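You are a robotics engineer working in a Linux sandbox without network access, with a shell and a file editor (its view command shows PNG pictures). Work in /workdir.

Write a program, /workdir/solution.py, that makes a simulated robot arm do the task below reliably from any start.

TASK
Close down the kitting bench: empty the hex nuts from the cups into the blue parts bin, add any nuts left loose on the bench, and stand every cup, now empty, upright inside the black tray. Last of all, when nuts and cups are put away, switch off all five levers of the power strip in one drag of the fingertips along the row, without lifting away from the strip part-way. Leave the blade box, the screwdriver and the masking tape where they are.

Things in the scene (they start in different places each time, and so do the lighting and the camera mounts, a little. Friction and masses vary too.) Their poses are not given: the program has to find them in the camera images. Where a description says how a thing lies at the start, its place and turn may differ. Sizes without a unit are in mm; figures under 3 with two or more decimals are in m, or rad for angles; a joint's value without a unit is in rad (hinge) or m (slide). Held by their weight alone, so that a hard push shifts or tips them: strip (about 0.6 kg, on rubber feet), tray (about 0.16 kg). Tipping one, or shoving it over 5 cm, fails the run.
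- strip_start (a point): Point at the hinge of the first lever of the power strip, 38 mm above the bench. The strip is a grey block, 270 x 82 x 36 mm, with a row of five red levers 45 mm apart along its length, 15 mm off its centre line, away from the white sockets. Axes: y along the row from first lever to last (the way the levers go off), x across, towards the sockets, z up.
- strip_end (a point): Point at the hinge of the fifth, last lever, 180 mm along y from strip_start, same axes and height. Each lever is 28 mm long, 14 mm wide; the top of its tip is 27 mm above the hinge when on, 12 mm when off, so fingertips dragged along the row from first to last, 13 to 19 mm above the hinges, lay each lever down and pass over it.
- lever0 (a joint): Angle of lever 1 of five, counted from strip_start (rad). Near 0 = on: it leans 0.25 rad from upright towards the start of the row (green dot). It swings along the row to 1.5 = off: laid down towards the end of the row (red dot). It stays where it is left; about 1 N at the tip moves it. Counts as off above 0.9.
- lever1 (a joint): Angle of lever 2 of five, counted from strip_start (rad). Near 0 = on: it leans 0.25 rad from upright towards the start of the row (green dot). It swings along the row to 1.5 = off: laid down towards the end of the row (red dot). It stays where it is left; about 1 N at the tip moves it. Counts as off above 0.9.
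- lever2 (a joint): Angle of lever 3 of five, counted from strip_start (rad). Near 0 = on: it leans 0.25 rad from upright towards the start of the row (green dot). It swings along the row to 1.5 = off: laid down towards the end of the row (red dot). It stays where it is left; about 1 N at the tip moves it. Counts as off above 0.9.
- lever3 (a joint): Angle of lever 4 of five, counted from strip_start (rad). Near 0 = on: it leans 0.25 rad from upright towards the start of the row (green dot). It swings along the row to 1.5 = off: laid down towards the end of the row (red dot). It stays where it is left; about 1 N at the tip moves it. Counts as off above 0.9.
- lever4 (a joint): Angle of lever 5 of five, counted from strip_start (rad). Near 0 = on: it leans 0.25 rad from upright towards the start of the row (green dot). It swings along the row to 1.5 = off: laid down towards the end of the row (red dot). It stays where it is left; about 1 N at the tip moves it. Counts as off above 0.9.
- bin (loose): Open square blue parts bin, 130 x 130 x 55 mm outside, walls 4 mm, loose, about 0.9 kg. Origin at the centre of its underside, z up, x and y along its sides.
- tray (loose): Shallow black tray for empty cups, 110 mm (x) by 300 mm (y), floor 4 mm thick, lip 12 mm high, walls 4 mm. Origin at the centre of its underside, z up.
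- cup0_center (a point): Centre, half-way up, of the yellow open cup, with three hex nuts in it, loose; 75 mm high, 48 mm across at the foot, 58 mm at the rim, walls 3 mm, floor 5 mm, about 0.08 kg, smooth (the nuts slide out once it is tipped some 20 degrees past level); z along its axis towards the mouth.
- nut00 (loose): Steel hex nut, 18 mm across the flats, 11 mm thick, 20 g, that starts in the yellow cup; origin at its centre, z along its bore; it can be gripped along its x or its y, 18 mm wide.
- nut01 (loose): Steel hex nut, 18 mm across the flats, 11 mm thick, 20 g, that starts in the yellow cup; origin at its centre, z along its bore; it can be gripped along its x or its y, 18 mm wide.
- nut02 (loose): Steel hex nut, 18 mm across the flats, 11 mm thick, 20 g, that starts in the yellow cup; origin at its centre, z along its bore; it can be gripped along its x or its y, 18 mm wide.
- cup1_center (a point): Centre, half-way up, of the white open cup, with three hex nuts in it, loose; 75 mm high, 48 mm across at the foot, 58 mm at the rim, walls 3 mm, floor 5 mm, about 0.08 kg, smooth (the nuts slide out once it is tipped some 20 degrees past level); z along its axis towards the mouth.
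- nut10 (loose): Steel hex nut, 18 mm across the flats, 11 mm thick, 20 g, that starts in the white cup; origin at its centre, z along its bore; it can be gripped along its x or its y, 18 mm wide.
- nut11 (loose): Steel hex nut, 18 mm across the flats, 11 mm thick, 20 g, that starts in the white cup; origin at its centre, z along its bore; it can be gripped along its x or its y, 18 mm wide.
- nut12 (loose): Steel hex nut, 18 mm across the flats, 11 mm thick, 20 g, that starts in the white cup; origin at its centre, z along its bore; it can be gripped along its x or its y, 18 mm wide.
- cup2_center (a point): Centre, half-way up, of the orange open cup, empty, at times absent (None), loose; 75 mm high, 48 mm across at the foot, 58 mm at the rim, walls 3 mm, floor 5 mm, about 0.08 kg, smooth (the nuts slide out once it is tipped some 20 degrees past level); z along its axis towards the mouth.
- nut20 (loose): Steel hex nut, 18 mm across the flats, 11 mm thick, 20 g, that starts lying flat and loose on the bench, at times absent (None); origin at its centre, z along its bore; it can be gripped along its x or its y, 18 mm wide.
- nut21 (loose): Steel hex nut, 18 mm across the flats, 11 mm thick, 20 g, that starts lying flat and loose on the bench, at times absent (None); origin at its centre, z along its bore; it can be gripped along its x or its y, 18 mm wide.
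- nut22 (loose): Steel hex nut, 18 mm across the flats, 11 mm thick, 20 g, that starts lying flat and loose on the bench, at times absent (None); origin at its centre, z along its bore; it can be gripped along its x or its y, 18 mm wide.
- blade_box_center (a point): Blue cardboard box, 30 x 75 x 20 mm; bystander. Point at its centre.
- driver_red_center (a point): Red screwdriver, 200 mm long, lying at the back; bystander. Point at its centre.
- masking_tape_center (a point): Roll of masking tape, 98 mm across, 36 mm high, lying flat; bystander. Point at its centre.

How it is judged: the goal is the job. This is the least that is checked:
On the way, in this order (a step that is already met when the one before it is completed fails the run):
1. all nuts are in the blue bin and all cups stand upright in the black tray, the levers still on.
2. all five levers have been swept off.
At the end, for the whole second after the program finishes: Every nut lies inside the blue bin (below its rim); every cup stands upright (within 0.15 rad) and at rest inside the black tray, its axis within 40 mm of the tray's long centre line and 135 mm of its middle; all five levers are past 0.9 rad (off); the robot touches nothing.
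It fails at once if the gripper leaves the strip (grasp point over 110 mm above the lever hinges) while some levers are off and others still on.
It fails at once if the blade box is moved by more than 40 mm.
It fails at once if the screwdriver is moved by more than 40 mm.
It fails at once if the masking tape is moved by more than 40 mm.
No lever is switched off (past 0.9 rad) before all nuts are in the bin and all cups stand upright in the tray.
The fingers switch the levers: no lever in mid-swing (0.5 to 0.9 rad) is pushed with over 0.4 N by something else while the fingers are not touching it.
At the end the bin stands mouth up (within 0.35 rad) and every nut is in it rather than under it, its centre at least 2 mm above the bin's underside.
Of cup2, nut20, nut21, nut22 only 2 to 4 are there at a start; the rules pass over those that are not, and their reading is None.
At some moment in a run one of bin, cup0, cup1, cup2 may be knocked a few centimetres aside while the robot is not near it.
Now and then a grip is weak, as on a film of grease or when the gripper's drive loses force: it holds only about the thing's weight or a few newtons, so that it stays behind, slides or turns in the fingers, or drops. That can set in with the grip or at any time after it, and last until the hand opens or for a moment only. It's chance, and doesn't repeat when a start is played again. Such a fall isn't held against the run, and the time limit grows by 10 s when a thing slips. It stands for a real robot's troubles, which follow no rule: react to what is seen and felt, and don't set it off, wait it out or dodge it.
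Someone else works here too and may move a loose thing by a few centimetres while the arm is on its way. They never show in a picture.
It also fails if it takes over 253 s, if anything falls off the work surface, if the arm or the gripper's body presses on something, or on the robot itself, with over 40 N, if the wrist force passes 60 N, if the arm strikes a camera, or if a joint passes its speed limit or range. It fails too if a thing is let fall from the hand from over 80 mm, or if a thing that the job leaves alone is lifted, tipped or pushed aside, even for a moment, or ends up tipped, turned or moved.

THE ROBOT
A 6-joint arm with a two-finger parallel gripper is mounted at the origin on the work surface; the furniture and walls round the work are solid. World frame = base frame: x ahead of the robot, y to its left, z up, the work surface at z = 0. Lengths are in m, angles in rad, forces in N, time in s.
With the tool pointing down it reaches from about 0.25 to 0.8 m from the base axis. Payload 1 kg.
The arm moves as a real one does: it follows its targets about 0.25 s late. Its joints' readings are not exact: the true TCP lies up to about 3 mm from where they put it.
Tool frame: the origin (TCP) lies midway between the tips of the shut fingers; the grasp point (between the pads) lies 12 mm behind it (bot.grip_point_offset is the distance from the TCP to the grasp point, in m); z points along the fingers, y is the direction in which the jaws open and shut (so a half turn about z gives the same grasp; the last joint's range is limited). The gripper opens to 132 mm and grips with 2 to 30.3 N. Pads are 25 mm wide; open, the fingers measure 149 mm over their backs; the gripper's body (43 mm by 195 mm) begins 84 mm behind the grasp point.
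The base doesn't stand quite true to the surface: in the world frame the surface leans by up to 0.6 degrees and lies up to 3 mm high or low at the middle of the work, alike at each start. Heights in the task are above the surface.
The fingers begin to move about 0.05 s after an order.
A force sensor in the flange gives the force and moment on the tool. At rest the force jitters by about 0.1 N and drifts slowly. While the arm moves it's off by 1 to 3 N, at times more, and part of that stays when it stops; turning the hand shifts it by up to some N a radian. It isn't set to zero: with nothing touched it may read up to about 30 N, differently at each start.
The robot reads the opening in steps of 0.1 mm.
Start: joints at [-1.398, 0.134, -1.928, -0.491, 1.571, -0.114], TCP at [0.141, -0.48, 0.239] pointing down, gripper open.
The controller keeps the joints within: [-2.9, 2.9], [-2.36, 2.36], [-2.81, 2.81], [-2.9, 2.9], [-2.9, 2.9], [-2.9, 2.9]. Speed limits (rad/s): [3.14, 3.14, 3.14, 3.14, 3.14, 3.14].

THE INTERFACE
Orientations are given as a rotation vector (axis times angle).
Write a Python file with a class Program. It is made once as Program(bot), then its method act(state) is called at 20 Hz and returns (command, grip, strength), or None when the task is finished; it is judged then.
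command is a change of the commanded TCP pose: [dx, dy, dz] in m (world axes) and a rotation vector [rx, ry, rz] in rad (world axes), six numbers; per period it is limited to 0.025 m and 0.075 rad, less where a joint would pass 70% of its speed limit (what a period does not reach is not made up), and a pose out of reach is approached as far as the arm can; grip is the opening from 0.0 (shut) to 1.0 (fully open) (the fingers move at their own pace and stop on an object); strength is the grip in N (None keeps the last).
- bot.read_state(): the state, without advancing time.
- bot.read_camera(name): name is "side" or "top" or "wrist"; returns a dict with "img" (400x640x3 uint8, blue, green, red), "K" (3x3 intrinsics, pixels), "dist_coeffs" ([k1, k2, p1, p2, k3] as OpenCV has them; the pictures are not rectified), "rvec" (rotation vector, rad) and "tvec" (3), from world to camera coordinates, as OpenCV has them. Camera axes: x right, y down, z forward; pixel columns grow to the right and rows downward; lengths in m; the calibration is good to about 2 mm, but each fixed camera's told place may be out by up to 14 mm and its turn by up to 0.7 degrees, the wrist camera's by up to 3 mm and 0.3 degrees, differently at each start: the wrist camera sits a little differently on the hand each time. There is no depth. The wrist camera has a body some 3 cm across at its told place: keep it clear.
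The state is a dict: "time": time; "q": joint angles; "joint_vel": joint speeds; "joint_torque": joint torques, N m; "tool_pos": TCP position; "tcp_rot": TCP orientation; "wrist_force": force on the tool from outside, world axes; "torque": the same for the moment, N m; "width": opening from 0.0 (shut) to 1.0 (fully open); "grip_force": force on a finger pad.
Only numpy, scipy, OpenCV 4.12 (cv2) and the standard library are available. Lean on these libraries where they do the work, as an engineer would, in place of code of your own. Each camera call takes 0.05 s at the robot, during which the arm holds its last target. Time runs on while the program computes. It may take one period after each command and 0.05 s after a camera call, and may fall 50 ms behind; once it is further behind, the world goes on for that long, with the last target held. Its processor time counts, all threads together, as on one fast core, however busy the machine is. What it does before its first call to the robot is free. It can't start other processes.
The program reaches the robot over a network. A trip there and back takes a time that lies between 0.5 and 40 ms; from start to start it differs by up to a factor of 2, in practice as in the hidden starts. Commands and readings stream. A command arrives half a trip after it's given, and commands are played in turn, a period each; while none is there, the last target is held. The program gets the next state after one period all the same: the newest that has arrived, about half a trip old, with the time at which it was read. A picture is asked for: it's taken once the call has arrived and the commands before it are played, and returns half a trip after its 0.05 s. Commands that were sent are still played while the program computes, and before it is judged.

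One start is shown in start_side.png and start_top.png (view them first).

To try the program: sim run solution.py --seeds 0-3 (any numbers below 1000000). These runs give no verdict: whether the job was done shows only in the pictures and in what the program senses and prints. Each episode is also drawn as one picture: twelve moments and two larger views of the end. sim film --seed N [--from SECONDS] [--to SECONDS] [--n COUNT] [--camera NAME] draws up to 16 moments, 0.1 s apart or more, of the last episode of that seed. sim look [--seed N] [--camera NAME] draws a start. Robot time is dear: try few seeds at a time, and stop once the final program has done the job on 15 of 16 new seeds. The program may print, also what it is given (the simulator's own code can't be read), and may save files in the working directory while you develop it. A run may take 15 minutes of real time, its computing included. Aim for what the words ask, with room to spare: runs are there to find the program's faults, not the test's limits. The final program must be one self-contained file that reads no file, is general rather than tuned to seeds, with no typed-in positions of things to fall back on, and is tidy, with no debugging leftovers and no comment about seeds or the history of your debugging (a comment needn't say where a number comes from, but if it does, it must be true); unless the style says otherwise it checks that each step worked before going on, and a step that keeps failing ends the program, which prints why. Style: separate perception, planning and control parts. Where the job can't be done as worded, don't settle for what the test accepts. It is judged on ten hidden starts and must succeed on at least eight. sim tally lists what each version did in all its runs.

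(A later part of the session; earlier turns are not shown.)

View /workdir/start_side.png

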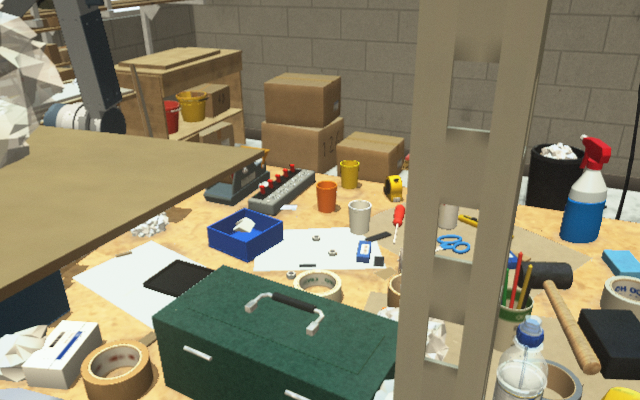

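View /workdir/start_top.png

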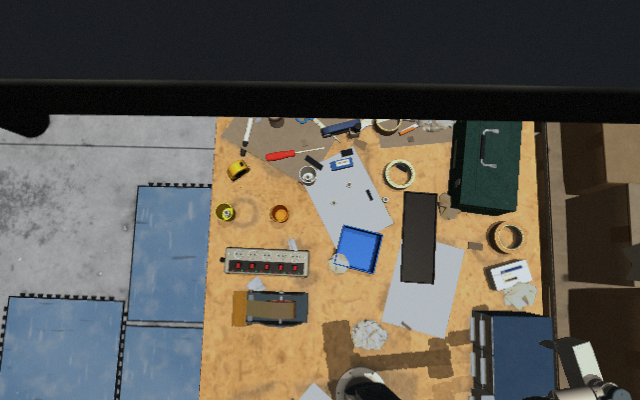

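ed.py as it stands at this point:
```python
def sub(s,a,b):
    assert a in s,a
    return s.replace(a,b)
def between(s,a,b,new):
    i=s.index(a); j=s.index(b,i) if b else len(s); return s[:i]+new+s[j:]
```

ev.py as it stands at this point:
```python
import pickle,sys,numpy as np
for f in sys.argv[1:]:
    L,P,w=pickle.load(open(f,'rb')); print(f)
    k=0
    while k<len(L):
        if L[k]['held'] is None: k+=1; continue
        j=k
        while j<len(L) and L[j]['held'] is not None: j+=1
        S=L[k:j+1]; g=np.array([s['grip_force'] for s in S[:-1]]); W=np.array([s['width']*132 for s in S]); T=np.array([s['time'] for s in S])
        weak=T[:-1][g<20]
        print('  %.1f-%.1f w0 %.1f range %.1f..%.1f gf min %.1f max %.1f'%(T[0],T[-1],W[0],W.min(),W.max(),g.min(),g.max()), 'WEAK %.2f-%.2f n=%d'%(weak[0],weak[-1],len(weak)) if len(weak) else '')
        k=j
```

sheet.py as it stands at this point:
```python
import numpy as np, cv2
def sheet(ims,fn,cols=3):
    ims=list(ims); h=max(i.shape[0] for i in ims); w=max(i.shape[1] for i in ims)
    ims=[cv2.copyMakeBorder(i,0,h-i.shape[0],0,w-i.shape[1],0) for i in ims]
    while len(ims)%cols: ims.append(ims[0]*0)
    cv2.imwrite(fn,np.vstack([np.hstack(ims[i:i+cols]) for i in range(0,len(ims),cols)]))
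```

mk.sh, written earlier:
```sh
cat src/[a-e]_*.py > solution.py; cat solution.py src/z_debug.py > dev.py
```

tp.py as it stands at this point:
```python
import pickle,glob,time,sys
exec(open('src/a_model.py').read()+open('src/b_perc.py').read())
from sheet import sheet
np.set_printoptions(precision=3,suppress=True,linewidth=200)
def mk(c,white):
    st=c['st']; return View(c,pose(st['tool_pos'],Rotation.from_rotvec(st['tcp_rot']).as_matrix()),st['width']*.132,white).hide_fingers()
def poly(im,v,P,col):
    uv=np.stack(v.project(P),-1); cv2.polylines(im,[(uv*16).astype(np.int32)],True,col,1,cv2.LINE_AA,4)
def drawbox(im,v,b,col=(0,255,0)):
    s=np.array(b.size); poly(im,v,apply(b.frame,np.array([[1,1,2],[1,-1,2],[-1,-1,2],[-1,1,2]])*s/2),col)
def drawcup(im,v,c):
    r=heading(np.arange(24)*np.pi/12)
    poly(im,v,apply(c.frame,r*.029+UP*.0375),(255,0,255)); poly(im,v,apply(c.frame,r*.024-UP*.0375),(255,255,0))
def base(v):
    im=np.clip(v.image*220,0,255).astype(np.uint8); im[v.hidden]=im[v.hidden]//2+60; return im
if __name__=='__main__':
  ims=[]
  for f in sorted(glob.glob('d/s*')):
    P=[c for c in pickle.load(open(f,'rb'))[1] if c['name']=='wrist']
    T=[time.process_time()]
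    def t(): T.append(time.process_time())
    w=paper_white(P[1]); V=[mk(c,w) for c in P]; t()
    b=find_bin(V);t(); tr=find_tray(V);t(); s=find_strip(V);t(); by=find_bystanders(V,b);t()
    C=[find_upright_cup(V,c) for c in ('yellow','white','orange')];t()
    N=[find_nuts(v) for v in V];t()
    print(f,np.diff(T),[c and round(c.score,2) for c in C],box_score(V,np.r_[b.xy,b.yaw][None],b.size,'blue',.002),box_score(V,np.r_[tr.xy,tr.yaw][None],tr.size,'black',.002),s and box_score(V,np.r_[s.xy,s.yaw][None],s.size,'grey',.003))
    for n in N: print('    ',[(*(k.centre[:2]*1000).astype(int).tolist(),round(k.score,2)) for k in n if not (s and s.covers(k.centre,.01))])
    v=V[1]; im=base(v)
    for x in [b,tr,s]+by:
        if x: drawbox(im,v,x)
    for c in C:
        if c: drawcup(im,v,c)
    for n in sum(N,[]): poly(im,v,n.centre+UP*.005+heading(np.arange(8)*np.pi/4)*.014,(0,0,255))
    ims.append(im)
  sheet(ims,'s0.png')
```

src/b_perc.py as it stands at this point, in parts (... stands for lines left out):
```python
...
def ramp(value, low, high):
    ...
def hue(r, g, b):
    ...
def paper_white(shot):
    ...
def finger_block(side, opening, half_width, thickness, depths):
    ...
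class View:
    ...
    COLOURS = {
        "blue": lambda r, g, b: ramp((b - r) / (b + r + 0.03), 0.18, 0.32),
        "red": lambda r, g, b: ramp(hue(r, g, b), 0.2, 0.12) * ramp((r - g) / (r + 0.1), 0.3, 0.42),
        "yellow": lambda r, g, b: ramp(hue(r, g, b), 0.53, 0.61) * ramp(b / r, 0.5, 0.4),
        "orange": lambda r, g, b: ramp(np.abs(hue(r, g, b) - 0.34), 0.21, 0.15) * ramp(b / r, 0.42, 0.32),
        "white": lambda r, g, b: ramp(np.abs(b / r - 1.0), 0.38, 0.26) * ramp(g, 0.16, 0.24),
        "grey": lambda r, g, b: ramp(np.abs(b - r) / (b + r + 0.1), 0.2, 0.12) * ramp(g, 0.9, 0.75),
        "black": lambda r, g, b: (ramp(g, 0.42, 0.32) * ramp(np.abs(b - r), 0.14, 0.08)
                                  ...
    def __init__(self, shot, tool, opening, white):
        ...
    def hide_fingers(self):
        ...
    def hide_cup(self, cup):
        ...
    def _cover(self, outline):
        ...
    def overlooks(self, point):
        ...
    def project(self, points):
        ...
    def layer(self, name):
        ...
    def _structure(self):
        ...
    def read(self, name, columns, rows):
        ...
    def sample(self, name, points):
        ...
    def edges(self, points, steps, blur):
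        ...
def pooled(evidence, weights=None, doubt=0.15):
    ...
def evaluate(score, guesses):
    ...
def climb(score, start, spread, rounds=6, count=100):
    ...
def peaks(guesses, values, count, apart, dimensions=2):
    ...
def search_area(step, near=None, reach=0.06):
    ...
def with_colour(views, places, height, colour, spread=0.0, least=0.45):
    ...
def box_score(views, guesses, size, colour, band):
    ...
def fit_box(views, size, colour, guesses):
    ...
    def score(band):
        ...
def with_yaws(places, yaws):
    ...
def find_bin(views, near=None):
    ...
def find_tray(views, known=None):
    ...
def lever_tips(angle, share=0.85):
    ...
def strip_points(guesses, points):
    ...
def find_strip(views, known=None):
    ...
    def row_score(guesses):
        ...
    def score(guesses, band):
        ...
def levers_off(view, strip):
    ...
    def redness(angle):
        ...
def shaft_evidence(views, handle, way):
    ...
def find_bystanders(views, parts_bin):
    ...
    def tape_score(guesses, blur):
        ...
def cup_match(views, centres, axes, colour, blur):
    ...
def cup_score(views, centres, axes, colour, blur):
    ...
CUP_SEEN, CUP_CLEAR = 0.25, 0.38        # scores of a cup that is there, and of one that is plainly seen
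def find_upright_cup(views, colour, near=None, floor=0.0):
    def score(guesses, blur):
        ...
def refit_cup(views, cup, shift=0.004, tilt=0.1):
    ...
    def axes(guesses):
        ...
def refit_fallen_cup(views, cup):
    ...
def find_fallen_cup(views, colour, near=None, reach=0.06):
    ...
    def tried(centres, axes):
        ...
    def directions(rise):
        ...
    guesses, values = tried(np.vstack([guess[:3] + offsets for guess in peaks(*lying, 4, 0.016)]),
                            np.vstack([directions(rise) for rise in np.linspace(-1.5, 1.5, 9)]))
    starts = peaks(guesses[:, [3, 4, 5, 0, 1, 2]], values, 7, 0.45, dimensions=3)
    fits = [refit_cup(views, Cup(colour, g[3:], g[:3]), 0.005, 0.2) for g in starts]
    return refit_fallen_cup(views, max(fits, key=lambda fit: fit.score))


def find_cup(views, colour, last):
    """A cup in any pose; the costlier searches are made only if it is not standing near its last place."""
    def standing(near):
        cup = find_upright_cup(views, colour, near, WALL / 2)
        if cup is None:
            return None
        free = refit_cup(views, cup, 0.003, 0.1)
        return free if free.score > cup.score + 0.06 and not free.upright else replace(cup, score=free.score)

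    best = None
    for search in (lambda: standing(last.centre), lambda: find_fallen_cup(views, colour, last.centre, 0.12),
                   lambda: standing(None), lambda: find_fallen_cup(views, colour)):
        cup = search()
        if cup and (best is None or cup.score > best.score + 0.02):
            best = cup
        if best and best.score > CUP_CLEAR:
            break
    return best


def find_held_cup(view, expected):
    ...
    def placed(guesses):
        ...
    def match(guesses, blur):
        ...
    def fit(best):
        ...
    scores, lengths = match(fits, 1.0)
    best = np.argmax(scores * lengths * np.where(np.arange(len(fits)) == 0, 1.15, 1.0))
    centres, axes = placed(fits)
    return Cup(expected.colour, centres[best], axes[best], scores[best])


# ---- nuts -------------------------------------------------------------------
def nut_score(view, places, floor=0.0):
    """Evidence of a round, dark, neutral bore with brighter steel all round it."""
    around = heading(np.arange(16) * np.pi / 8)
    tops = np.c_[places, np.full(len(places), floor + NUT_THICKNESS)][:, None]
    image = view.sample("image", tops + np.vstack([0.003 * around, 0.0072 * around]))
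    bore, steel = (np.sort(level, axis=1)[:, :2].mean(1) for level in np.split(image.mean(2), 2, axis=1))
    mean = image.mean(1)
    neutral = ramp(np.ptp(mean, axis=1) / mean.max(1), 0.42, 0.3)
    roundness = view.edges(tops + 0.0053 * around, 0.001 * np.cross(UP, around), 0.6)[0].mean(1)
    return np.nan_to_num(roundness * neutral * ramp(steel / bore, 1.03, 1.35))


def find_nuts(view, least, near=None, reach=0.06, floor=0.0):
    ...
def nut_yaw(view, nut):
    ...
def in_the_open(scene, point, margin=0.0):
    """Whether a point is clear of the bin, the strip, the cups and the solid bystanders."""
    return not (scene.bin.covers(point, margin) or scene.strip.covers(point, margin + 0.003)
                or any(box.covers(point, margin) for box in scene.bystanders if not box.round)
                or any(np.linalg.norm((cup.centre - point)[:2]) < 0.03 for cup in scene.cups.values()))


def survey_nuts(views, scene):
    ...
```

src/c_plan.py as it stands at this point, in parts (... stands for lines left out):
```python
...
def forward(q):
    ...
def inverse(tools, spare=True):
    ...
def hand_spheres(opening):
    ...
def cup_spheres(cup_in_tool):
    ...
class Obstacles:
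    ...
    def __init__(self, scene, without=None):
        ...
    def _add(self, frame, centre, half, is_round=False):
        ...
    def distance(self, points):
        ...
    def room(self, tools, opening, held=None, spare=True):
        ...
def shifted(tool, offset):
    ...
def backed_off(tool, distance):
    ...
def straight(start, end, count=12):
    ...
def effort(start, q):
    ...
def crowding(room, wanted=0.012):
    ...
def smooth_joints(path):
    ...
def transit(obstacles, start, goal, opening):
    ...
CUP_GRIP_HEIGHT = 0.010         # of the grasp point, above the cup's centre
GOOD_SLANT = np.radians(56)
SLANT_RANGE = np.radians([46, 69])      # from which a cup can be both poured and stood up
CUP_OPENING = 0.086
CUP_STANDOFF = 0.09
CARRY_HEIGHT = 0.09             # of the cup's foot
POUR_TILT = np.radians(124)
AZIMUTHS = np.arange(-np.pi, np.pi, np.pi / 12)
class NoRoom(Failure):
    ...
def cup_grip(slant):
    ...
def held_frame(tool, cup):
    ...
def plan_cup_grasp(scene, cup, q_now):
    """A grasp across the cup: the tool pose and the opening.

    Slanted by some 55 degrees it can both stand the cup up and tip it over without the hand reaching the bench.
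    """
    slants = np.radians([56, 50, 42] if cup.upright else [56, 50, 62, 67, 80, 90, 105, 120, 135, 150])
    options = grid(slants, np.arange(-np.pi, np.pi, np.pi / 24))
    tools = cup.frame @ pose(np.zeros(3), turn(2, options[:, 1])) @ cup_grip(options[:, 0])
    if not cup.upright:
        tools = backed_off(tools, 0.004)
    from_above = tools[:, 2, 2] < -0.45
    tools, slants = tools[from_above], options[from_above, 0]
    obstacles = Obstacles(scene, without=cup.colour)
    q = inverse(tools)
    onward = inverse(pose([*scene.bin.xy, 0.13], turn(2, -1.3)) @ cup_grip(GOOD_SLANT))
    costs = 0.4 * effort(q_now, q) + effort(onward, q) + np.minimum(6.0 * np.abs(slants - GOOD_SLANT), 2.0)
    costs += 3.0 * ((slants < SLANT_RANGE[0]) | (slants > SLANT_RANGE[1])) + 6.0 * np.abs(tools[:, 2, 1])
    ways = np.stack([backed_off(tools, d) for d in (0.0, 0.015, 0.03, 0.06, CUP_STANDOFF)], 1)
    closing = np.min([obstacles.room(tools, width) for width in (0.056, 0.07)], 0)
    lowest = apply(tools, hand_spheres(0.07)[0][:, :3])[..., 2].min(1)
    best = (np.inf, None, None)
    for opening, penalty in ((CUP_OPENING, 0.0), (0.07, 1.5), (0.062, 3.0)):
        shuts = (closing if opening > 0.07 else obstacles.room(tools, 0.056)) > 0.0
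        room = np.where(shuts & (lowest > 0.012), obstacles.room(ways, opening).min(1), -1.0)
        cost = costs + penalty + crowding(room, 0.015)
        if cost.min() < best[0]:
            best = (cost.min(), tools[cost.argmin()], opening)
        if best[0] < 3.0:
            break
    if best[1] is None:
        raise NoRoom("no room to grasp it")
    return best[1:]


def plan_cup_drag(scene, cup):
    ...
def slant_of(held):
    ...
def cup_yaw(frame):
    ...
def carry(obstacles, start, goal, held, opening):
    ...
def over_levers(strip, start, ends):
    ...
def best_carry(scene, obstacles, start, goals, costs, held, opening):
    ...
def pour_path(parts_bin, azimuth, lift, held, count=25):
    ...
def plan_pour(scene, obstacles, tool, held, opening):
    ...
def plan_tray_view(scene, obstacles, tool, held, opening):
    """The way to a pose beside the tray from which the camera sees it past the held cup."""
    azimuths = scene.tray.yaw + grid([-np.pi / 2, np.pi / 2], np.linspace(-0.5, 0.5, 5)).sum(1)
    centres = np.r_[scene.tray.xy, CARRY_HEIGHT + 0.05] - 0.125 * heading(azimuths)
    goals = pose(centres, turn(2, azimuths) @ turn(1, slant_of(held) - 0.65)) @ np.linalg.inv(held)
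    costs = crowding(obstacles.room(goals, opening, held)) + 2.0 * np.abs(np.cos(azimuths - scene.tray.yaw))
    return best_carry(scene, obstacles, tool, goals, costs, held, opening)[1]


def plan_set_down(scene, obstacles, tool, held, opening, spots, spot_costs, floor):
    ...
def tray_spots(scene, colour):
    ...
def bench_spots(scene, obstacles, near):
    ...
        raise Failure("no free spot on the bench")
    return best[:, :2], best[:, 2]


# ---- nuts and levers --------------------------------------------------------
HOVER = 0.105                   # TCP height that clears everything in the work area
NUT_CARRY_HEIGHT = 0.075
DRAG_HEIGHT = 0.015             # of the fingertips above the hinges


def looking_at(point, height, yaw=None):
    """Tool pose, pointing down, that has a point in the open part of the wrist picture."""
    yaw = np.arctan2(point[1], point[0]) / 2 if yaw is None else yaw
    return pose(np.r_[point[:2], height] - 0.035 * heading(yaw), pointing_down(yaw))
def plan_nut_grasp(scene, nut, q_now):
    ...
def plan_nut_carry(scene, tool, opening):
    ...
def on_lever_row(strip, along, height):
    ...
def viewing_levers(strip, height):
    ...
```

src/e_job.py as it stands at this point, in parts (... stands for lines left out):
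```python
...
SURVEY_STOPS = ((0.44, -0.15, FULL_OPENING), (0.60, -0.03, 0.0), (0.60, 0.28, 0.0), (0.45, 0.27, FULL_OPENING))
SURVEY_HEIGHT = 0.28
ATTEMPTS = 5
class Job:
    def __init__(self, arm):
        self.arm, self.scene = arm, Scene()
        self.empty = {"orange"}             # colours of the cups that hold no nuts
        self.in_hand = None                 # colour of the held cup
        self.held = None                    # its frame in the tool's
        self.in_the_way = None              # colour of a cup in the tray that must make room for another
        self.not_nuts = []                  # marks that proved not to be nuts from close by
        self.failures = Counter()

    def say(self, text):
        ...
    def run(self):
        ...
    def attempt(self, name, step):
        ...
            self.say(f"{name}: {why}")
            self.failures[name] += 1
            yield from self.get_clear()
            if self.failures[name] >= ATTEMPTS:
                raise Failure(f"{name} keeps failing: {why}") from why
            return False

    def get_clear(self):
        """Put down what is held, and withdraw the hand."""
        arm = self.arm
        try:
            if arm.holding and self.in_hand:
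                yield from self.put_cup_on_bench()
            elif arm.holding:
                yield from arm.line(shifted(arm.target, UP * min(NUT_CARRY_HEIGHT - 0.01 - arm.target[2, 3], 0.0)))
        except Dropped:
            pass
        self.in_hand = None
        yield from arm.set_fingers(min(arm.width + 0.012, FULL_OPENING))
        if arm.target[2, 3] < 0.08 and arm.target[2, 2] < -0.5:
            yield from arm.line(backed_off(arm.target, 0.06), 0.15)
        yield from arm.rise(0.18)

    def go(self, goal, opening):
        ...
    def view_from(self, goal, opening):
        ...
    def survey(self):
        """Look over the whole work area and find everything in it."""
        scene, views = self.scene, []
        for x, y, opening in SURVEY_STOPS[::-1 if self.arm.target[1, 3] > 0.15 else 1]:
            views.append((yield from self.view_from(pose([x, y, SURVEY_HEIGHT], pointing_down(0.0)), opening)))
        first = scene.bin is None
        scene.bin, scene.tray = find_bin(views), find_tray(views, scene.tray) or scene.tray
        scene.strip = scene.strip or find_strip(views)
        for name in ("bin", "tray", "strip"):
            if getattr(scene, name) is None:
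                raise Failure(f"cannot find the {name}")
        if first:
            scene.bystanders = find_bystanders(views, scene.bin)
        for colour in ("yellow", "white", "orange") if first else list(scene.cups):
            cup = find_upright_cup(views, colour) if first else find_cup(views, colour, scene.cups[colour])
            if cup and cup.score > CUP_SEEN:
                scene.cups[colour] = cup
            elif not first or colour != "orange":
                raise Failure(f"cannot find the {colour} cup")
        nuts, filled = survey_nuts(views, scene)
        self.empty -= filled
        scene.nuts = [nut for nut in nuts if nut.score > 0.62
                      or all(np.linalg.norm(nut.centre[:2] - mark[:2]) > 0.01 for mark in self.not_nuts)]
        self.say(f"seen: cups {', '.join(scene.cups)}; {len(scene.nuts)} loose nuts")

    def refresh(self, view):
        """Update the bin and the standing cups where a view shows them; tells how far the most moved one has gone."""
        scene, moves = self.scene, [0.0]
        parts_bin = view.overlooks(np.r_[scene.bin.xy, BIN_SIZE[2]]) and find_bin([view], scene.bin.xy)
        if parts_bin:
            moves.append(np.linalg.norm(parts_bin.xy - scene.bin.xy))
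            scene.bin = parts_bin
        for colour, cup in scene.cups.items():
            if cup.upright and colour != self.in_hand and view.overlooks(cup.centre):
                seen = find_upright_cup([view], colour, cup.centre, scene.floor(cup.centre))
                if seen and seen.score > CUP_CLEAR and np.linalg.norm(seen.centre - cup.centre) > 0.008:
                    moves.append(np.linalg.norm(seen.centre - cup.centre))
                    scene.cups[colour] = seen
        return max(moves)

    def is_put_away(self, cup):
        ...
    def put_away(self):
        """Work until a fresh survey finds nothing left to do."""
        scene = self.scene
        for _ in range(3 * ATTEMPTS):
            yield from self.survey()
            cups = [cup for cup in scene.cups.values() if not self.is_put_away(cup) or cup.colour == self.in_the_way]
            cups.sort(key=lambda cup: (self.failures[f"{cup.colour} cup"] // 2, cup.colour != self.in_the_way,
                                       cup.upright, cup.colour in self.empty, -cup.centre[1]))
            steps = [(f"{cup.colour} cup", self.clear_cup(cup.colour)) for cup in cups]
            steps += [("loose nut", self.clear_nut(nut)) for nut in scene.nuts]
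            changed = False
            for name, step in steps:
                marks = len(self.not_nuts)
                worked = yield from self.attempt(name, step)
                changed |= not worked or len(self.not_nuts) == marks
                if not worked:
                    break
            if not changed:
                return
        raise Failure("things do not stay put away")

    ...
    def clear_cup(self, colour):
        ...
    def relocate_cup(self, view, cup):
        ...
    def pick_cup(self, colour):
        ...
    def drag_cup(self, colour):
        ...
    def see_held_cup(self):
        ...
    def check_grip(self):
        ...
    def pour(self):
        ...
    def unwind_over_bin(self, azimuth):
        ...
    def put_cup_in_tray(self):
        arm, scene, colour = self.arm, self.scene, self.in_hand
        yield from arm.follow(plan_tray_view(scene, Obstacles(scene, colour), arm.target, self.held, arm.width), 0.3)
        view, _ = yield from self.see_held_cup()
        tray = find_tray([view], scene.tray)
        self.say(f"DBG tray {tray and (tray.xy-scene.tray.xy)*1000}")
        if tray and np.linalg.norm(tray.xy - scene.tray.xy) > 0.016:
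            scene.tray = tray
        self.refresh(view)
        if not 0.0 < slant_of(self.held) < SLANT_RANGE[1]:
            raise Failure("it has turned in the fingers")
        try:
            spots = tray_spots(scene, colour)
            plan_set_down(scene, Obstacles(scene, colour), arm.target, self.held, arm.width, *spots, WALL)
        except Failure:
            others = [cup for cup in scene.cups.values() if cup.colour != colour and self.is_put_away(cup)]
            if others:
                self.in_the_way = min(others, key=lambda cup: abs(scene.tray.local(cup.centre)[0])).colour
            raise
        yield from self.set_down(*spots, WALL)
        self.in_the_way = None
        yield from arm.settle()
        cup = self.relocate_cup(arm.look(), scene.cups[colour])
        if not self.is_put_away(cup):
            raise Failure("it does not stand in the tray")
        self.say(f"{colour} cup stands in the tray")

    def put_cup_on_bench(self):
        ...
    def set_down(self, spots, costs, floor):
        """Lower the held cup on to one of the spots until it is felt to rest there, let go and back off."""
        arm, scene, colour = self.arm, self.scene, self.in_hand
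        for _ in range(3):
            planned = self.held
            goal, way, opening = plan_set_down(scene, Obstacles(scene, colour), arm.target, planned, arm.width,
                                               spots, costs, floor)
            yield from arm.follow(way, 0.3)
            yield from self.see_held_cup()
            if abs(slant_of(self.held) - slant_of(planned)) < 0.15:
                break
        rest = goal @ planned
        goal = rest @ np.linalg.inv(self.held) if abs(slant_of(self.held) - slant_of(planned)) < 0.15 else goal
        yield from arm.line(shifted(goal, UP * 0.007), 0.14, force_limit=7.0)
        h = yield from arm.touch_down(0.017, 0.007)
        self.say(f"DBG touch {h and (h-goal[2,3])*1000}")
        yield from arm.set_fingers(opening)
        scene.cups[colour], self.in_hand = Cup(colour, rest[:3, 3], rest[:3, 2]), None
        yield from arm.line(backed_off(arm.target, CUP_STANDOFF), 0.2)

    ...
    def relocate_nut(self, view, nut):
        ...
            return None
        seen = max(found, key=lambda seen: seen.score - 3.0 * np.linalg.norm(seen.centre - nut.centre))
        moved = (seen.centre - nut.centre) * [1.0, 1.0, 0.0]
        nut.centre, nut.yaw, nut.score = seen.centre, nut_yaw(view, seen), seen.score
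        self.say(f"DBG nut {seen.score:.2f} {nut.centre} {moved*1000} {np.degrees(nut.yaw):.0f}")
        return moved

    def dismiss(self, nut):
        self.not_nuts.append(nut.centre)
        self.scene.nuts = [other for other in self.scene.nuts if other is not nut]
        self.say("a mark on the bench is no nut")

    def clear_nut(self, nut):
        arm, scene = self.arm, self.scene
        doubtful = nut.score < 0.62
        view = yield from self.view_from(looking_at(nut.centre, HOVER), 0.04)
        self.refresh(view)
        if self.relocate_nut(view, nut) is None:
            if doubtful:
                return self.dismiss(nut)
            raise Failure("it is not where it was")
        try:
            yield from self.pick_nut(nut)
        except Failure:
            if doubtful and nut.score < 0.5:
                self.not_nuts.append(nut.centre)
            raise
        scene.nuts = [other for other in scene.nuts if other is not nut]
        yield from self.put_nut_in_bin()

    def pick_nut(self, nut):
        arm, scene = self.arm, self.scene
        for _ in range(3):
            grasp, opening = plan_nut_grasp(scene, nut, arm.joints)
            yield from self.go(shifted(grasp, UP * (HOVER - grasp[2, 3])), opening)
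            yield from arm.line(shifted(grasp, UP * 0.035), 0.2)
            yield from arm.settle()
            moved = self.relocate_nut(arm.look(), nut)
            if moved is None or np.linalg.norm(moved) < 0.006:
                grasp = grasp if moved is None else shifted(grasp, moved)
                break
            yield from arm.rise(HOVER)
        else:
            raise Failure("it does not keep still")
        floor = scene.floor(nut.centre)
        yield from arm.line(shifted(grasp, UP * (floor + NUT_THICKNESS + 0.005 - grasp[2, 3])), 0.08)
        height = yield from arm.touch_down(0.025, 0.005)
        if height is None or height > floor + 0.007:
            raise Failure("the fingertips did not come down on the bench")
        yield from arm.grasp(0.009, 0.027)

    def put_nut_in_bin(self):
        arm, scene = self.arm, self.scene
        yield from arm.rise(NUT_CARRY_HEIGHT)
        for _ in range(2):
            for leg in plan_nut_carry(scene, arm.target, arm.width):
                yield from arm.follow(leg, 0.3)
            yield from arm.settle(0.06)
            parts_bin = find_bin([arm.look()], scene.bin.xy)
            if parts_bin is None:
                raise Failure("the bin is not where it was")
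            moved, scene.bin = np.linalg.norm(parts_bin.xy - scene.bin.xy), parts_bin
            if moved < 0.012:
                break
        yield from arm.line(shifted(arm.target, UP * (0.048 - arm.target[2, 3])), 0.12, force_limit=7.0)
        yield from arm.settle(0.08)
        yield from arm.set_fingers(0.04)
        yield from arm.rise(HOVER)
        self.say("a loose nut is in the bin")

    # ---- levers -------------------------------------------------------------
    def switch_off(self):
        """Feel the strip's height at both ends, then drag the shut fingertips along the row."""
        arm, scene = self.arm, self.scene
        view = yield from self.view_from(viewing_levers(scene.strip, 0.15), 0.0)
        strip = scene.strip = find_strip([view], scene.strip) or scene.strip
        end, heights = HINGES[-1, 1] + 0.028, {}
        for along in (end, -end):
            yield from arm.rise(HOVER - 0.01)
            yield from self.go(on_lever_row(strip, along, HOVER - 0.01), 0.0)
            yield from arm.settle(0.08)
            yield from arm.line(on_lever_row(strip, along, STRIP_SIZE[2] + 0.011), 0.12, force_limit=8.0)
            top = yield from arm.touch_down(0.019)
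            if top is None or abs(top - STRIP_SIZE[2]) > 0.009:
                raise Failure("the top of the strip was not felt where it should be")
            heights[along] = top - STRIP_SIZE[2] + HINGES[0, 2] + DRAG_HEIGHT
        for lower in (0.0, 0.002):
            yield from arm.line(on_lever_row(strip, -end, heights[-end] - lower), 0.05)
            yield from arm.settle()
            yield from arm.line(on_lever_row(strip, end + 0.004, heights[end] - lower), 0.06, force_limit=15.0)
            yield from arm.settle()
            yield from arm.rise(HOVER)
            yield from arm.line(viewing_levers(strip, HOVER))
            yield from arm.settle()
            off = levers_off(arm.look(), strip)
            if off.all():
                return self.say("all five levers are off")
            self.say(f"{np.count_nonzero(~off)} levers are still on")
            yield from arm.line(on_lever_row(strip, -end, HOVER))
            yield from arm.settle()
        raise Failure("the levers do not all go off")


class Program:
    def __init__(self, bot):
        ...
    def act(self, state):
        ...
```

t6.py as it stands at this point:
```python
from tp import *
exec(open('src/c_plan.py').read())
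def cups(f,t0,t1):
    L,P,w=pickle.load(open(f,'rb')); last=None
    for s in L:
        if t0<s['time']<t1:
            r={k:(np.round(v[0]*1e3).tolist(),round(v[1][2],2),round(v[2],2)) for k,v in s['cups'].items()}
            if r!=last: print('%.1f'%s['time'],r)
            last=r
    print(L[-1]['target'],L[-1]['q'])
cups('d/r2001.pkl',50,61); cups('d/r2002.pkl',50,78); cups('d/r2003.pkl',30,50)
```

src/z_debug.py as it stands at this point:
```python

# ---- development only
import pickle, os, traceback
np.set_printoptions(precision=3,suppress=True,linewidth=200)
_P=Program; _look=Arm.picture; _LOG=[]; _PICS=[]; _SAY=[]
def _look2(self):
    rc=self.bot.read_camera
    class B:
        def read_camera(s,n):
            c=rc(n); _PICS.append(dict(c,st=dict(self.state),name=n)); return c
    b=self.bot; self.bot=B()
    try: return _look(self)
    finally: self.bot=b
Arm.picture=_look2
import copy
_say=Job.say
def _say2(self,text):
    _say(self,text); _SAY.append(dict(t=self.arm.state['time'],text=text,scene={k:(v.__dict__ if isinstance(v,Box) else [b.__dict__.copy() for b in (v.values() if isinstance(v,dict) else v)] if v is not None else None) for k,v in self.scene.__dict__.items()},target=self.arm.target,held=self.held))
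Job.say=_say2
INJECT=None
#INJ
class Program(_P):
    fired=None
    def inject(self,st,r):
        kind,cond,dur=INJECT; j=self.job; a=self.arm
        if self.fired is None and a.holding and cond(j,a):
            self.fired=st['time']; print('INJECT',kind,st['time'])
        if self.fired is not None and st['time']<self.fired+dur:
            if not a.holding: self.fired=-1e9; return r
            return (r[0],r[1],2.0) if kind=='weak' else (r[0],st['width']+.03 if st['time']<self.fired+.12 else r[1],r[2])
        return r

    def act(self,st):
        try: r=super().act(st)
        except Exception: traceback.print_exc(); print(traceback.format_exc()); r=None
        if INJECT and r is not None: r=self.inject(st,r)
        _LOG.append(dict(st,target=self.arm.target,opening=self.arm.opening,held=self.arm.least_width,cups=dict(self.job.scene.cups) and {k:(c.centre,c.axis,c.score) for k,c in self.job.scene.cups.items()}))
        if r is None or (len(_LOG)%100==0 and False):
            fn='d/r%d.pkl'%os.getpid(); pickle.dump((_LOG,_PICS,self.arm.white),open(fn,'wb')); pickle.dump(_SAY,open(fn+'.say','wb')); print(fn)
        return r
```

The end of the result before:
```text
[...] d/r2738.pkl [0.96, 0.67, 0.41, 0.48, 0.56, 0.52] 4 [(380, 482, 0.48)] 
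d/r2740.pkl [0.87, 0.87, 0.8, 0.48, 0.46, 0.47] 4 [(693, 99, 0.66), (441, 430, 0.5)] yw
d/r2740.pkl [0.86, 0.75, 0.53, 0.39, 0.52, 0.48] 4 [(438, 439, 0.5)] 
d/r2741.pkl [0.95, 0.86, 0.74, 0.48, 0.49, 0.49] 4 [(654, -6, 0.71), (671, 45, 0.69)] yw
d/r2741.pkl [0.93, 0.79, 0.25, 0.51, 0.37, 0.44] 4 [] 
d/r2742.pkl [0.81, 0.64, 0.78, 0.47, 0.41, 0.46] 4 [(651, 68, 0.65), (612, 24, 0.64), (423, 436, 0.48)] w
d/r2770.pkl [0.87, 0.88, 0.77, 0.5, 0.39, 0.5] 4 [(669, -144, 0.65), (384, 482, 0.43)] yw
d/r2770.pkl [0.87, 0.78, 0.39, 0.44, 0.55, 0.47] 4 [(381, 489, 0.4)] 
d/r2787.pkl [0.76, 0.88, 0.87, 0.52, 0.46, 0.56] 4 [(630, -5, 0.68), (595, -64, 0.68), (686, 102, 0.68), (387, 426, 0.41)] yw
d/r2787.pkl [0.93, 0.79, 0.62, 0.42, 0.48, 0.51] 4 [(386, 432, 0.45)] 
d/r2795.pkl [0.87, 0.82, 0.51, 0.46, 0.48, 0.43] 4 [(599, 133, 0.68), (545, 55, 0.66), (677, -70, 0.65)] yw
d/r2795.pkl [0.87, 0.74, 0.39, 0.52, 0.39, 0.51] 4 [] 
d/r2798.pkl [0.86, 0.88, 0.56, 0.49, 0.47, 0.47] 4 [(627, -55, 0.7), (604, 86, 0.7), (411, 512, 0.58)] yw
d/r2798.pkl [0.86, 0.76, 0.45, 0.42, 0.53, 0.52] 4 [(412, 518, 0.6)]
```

```bash
cd /workdir; python3 - <<'E'
from ed import *
import re
s=open('src/b_perc.py').read()
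s=sub(s,'''    """Whether a point is clear of the bin, the strip, the cups and the solid bystanders."""
    return not (scene.bin.covers(point, margin) or scene.strip.covers(point, margin + 0.003)
''','''    """Whether a point is clear of the bin, the strip with its cable gland, the cups and the solid bystanders."""
    return not (scene.bin.covers(point, margin) or scene.strip.covers(point, margin + 0.003)
                or np.linalg.norm(scene.strip.local(point)[:2] - [0.0, 0.148]) < 0.025
''')
s=sub(s,'''    """A cup in any pose; the costlier searches are made only if it is not standing near its last place."""
    def standing(near):
        cup = find_upright_cup(views, colour, near, WALL / 2)
        if cup is None:
            return None
        free = refit_cup(views, cup, 0.003, 0.1)''','''    """A cup in any pose; the costlier searches are made only if the cheaper ones do not find it plainly."""
    def standing(near, views=views):
        cup = find_upright_cup(views, colour, near, WALL / 2)
        if cup is None:
            return None
        free = refit_cup(views, cup, 0.003, 0.1)''')
s=sub(s,'''    best = None
    for search in (lambda: standing(last.centre), lambda: find_fallen_cup(views, colour, last.centre, 0.12),
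                   lambda: standing(None), lambda: find_fallen_cup(views, colour)):
''','''    if last is None:        # it starts upright, but may be knocked between two pictures
        searches = (lambda: standing(None), lambda: standing(None, views[-2:]), lambda: standing(None, views[-1:]))
    else:
        searches = (lambda: standing(last.centre), lambda: find_fallen_cup(views, colour, last.centre, 0.12),
                    lambda: standing(None), lambda: find_fallen_cup(views, colour))
    best = None
    for search in searches:
''')
s=sub(s,"def find_cup(views, colour, last):","def find_cup(views, colour, last=None):")
s=sub(s,"            break\n    return best\n","            break\n    return best if best and best.score > (CUP_SEEN if last else CUP_SEEN + 0.05) else None\n")
open('src/b_perc.py','w').write(s)

s=open('src/e_job.py').read()
s=re.sub(r' *self\.say\(f"DBG.*\n','',s)
s=sub(s,"h = yield from arm.touch_down(0.017, 0.007)","yield from arm.touch_down(0.017, 0.007)")
s=between(s,"        first = scene.bin is None","    def refresh",'''        found = find_bin(views), find_tray(views, scene.tray) or scene.tray, scene.strip or find_strip(views)
        for name, box in zip(("bin", "tray", "strip"), found):
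            if box is None:
                raise Failure(f"cannot find the {name}")
        scene.bin, scene.tray, scene.strip = found
        scene.bystanders = scene.bystanders or find_bystanders(views, scene.bin)
        for colour in ("yellow", "white", "orange"):
            cup = find_cup(views, colour, scene.cups.get(colour))
            if cup:
                scene.cups[colour] = cup
            elif colour in scene.cups or colour != "orange":
                raise Failure(f"cannot find the {colour} cup")
        nuts, filled = survey_nuts(views, scene)
        self.empty -= filled
        scene.nuts = [nut for nut in nuts if (2 if nut.score > NUT_CLEAR else 1)
                      > sum(np.linalg.norm((nut.centre - miss)[:2]) < 0.01 for miss in self.misses)]
        self.say(f"seen: cups {', '.join(scene.cups)}; {len(scene.nuts)} loose nuts")

''')
s=sub(s,"        self.not_nuts = []                  # marks that proved not to be nuts from close by","        self.misses = []                    # places where what looked like a nut was none from close by")
s=sub(s,"            yield from self.survey()\n","            yield from self.persist(\"survey\", self.survey)\n")
s=between(s,"            changed = False","        raise Failure(\"things do not",'''            moved, failures = self.things_moved, self.failures.total()
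            for name, step in steps:
                if not (yield from self.attempt(name, step)):
                    break
            if (moved, failures) == (self.things_moved, self.failures.total()):
                return
''')
s=sub(s,"        self.failures = Counter()\n","        self.things_moved, self.failures = 0, Counter()\n")
s=sub(s,"    def get_clear(self):",'''    def persist(self, name, make_step):
        while not (yield from self.attempt(name, make_step())):
            pass

    def get_clear(self):''')
s=sub(s,"        self.say(f\"{colour} cup stands in the tray\")","        self.things_moved += 1\n        self.say(f\"{colour} cup stands in the tray\")")
s=sub(s,"        self.say(\"a loose nut is in the bin\")","        self.things_moved += 1\n        self.say(\"a loose nut is in the bin\")")
s=between(s,"    def dismiss","    def pick_nut",'''    def clear_nut(self, nut):
        scene = self.scene
        view = yield from self.view_from(looking_at(nut.centre, HOVER), 0.04)
        self.refresh(view)
        if self.relocate_nut(view, nut) is None:
            self.misses.append(nut.centre)
            scene.nuts = [other for other in scene.nuts if other is not nut]
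            if nut.score > NUT_CLEAR:
                raise Failure("it is not where it was")
            self.say("what looked like a nut is only a mark on the bench")
            return
        yield from self.pick_nut(nut)
        scene.nuts = [other for other in scene.nuts if other is not nut]
        yield from self.put_nut_in_bin()

''')
s=sub(s,'''        yield from arm.grasp(0.009, 0.027)
''','''        try:
            yield from arm.grasp(0.009, 0.027)
        except Failure:
            if arm.width < 0.003:
                self.misses.append(nut.centre)
            raise
''')
s=between(s,"    def switch_off","class Program",'''    def feel_strip(self):
        """Find the strip from close by and feel its top at both ends, finishing before the first lever."""
        arm, scene = self.arm, self.scene
        view = yield from self.view_from(viewing_levers(scene.strip, 0.15), 0.0)
        scene.strip = find_strip([view], scene.strip) or scene.strip
        for along in (ROW_END, -ROW_END):
            yield from arm.rise(HOVER - 0.01)
            yield from self.go(on_lever_row(scene.strip, along, HOVER - 0.01), 0.0)
            yield from arm.settle(0.08)
            yield from arm.line(on_lever_row(scene.strip, along, STRIP_SIZE[2] + 0.011), 0.12, force_limit=8.0)
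            top = yield from arm.touch_down(0.019)
            if top is None or abs(top - STRIP_SIZE[2]) > 0.009:
                raise Failure("its top was not felt where it should be")
            self.hinge_heights[along] = top - STRIP_SIZE[2] + HINGES[0, 2]

    def switch_off(self):
        """Drag the shut fingertips along the row; the hand stays low until all levers are seen to be off."""
        arm = self.arm
        yield from self.persist("strip", self.feel_strip)
        strip = self.scene.strip
        for height in (DRAG_HEIGHT, DRAG_HEIGHT - 0.002):
            yield from arm.line(on_lever_row(strip, -ROW_END, self.hinge_heights[-ROW_END] + height), 0.05)
            yield from arm.settle()
            yield from arm.line(on_lever_row(strip, ROW_END + 0.004, self.hinge_heights[ROW_END] + height), 0.06,
                                force_limit=15.0)
            yield from arm.settle()
            yield from arm.rise(HOVER)
            yield from arm.line(viewing_levers(strip, HOVER))
            yield from arm.settle()
            off = levers_off(arm.look(), strip)
            if off.all():
                self.say("all five levers are off")
                return
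            self.say(f"{np.count_nonzero(~off)} levers are still on")
            yield from arm.line(on_lever_row(strip, -ROW_END, HOVER))
            yield from arm.settle()
        raise Failure("the levers do not all go off")


''')
s=sub(s,"        self.things_moved, self.failures = 0","        self.hinge_heights = {}             # as felt, by place along the strip\n        self.things_moved, self.failures = 0")
open('src/e_job.py','w').write(s)
s=open('src/c_plan.py').read()
s=sub(s,"DRAG_HEIGHT = 0.015 ","ROW_END = HINGES[-1, 1] + 0.028  # along the strip: the fingers are clear of the outer levers here\nDRAG_HEIGHT = 0.015 ")
open('src/c_plan.py','w').write(s)
s=open('src/b_perc.py').read()
s=sub(s,"def nut_score(","NUT_CLEAR = 0.62        # score of a nut that is plainly seen\n\n\ndef nut_score(")
open('src/b_perc.py','w').write(s)
s=open('src/z_debug.py').read()
s=sub(s,"INJECT=None",'''_fh=find_held_cup
def find_held_cup(view,e):
    c=_fh(view,e); print('   - - DBG held %.2f slid %.1f turned %.1f'%(c.score,1e3*np.linalg.norm(c.centre-e.centre),np.degrees(np.arccos(min(1,c.axis@e.axis))))); return c
INJECT=None''')
open('src/z_debug.py','w').write(s)
E
cat > rep.sh <<'E'
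grep -v "DBG\|poured out\|stands in\|is in the bin\|printed\|drawn" log.txt;  python3 ev.py $(grep -o 'd/r.*pkl' log.txt) | grep "WEAK\|pkl"; grep -h "DBG held" log.txt | awk '$7>6 || $9>7 || $5<.33'
python3 - $(grep -o 'd/r.*pkl' log.txt) <<'F'
import pickle,sys,numpy as np,cv2
from sheet import sheet
ims=[]
for f in sys.argv[1:]:
    S=[s for s in pickle.load(open(f+'.say','rb')) if s['text'].startswith('seen')]
    if not S: continue
    print(f,[(s['scene']['tray']['xy']*1e3).round().tolist() for s in S],[(np.array([[np.cos(t['yaw']),np.sin(t['yaw'])],[-np.sin(t['yaw']),np.cos(t['yaw'])]])@(c['centre'][:2]-t['xy'])*1e3).round().tolist() for t in [S[-1]['scene']['tray']] for c in S[-1]['scene']['cups']])
    L,P,w=pickle.load(open(f,'rb')); im=[c for c in P if abs(c['st']['tool_pos'][1]+.15)<.01][-1]['img']
    im=cv2.resize(im[0:310,60:420],None,fx=1.4,fy=1.4,interpolation=cv2.INTER_CUBIC); cv2.putText(im,f[3:7]+' n=%d'%(6+sum('is in the bin' in s['text'] for s in pickle.load(open(f+'.say','rb')))),(5,420),0,.8,(0,0,255),2); ims.append(im)
sheet(ims,'s0.png',4)
F
E
sh mk.sh; sim run dev.py --seeds 33,40-46 > log.txt; sh rep.sh
```

View /workdir/s0.png

```text
seed 33: ran (132.07 s, 2.7 s of it while the program computed)
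  peaks (forces smoothed over 0.04 s; joint_speed as a share of its limit): {'wrist_N': 12.24, 'joint_speed': 0.53}; upsets: ['bin was moved 18 mm at 15.9 s', 'bin knocked at 55.9 s']
       7.1 s  seen: cups yellow, white, orange; 2 loose nuts
     103.9 s  seen: cups yellow, white, orange; 0 loose nuts
     123.9 s  all five levers are off
     129.9 s  seen: cups yellow, white, orange; 0 loose nuts
     129.9 s  done
    d/r2979.pkl
seed 40: ran (114.28 s, 2.86 s of it while the program computed)
  peaks (forces smoothed over 0.04 s; joint_speed as a share of its limit): {'wrist_N': 11.16, 'joint_speed': 0.52}; upsets: ['cup1 knocked at 31.2 s']
       7.0 s  seen: cups yellow, white, orange; 1 loose nuts
      86.2 s  seen: cups yellow, white, orange; 0 loose nuts
     106.2 s  all five levers are off
     111.9 s  seen: cups yellow, white, orange; 0 loose nuts
     111.9 s  done
    d/r2981.pkl
seed 41: ran (111.2 s, 2.62 s of it while the program computed)
  peaks (forces smoothed over 0.04 s; joint_speed as a share of its limit): {'wrist_N': 11.9, 'joint_speed': 0.49}; upsets: ['bin was moved 15 mm at 12.5 s']
       7.1 s  seen: cups yellow, white; 2 loose nuts
      83.3 s  seen: cups yellow, white; 0 loose nuts
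     103.0 s  all five levers are off
     109.0 s  seen: cups yellow, white; 0 loose nuts
     109.0 s  done
    d/r2982.pkl
seed 42: ran (129.1 s, 5.22 s of it while the program computed)
  peaks (forces smoothed over 0.04 s; joint_speed as a share of its limit): {'wrist_N': 11.33, 'joint_speed': 0.51}; upsets: ['cup0 knocked at 30.9 s']
       6.9 s  seen: cups yellow, white, orange; 2 loose nuts
      98.7 s  seen: cups yellow, white, orange; 0 loose nuts
     119.9 s  all five levers are off
     125.7 s  seen: cups yellow, white, orange; 0 loose nuts
     125.7 s  done
    d/r2983.pkl
seed 43: ran (113.37 s, 2.67 s of it while the program computed)
  peaks (forces smoothed over 0.04 s; joint_speed as a share of its limit): {'wrist_N': 10.95, 'joint_speed': 0.45}; upsets: ['cup1 knocked at 29.7 s']
       7.0 s  seen: cups yellow, white, orange; 1 loose nuts
      85.5 s  seen: cups yellow, white, orange; 0 loose nuts
     105.4 s  all five levers are off
     111.3 s  seen: cups yellow, white, orange; 0 loose nuts
     111.3 s  done
    d/r3018.pkl
seed 44: ran (124.86 s, 2.66 s of it while the program computed)
  peaks (forces smoothed over 0.04 s; joint_speed as a share of its limit): {'wrist_N': 11.33, 'joint_speed': 0.45}; upsets: ['cup2 knocked at 43.7 s']
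       7.0 s  seen: cups yellow, white, orange; 2 loose nuts
      97.0 s  seen: cups yellow, white, orange; 0 loose nuts
     116.8 s  all five levers are off
     122.7 s  seen: cups yellow, white, orange; 0 loose nuts
     122.7 s  done
    d/r3027.pkl
seed 45: ran (114.02 s, 2.52 s of it while the program computed)
  peaks (forces smoothed over 0.04 s; joint_speed as a share of its limit): {'wrist_N': 11.32, 'joint_speed': 0.42}; upsets: ['bin knocked at 44.7 s']
       7.0 s  seen: cups yellow, white; 2 loose nuts
      84.1 s  seen: cups yellow, white; 1 loose nuts
      86.3 s  what looked like a nut is only a mark on the bench
     106.0 s  all five levers are off
     111.9 s  seen: cups yellow, white; 0 loose nuts
     111.9 s  done
    d/r3030.pkl
seed 46: ran (125.58 s, 2.69 s of it while the program computed)
  peaks (forces smoothed over 0.04 s; joint_speed as a share of its limit): {'wrist_N': 11.33, 'joint_speed': 0.48}; upsets: ['cup1 knocked at 53.7 s']
       7.0 s  seen: cups yellow, white, orange; 2 loose nuts
      97.7 s  seen: cups yellow, white, orange; 0 loose nuts
     117.6 s  all five levers are off
     123.4 s  seen: cups yellow, white, orange; 0 loose nuts
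     123.4 s  done
    d/r3033.pkl
8 run
d/r2979.pkl
d/r2981.pkl
d/r2982.pkl
d/r2983.pkl
d/r3018.pkl
d/r3027.pkl
d/r3030.pkl
d/r3033.pkl
       - - DBG held 0.50 slid 7.5 turned 15.1
       - - DBG held 0.59 slid 10.2 turned 17.2
d/r2979.pkl [[424.0, -128.0], [426.0, -125.0], [425.0, -125.0]] [[-105.0, 4.0], [92.0, 2.0], [-7.0, 1.0]]
d/r2981.pkl [[510.0, -171.0], [511.0, -173.0], [511.0, -173.0]] [[108.0, 4.0], [-80.0, -26.0], [15.0, 7.0]]
d/r2982.pkl [[536.0, -98.0], [536.0, -98.0], [536.0, -98.0]] [[92.0, -1.0], [-109.0, -3.0]]
d/r2983.pkl [[421.0, -157.0], [423.0, -161.0], [423.0, -160.0]] [[-67.0, -26.0], [107.0, 1.0], [15.0, 17.0]]
d/r3018.pkl [[494.0, -193.0], [494.0, -193.0], [493.0, -193.0]] [[-104.0, 2.0], [97.0, -0.0], [-5.0, 1.0]]
d/r3027.pkl [[484.0, -150.0], [483.0, -150.0], [482.0, -150.0]] [[-109.0, 0.0], [97.0, -1.0], [-5.0, -0.0]]
d/r3030.pkl [[612.0, -180.0], [611.0, -180.0], [611.0, -180.0]] [[-108.0, 1.0], [96.0, -1.0]]
d/r3033.pkl [[429.0, -161.0], [431.0, -161.0], [431.0, -160.0]] [[-106.0, 1.0], [120.0, -6.0], [9.0, 4.0]]
```

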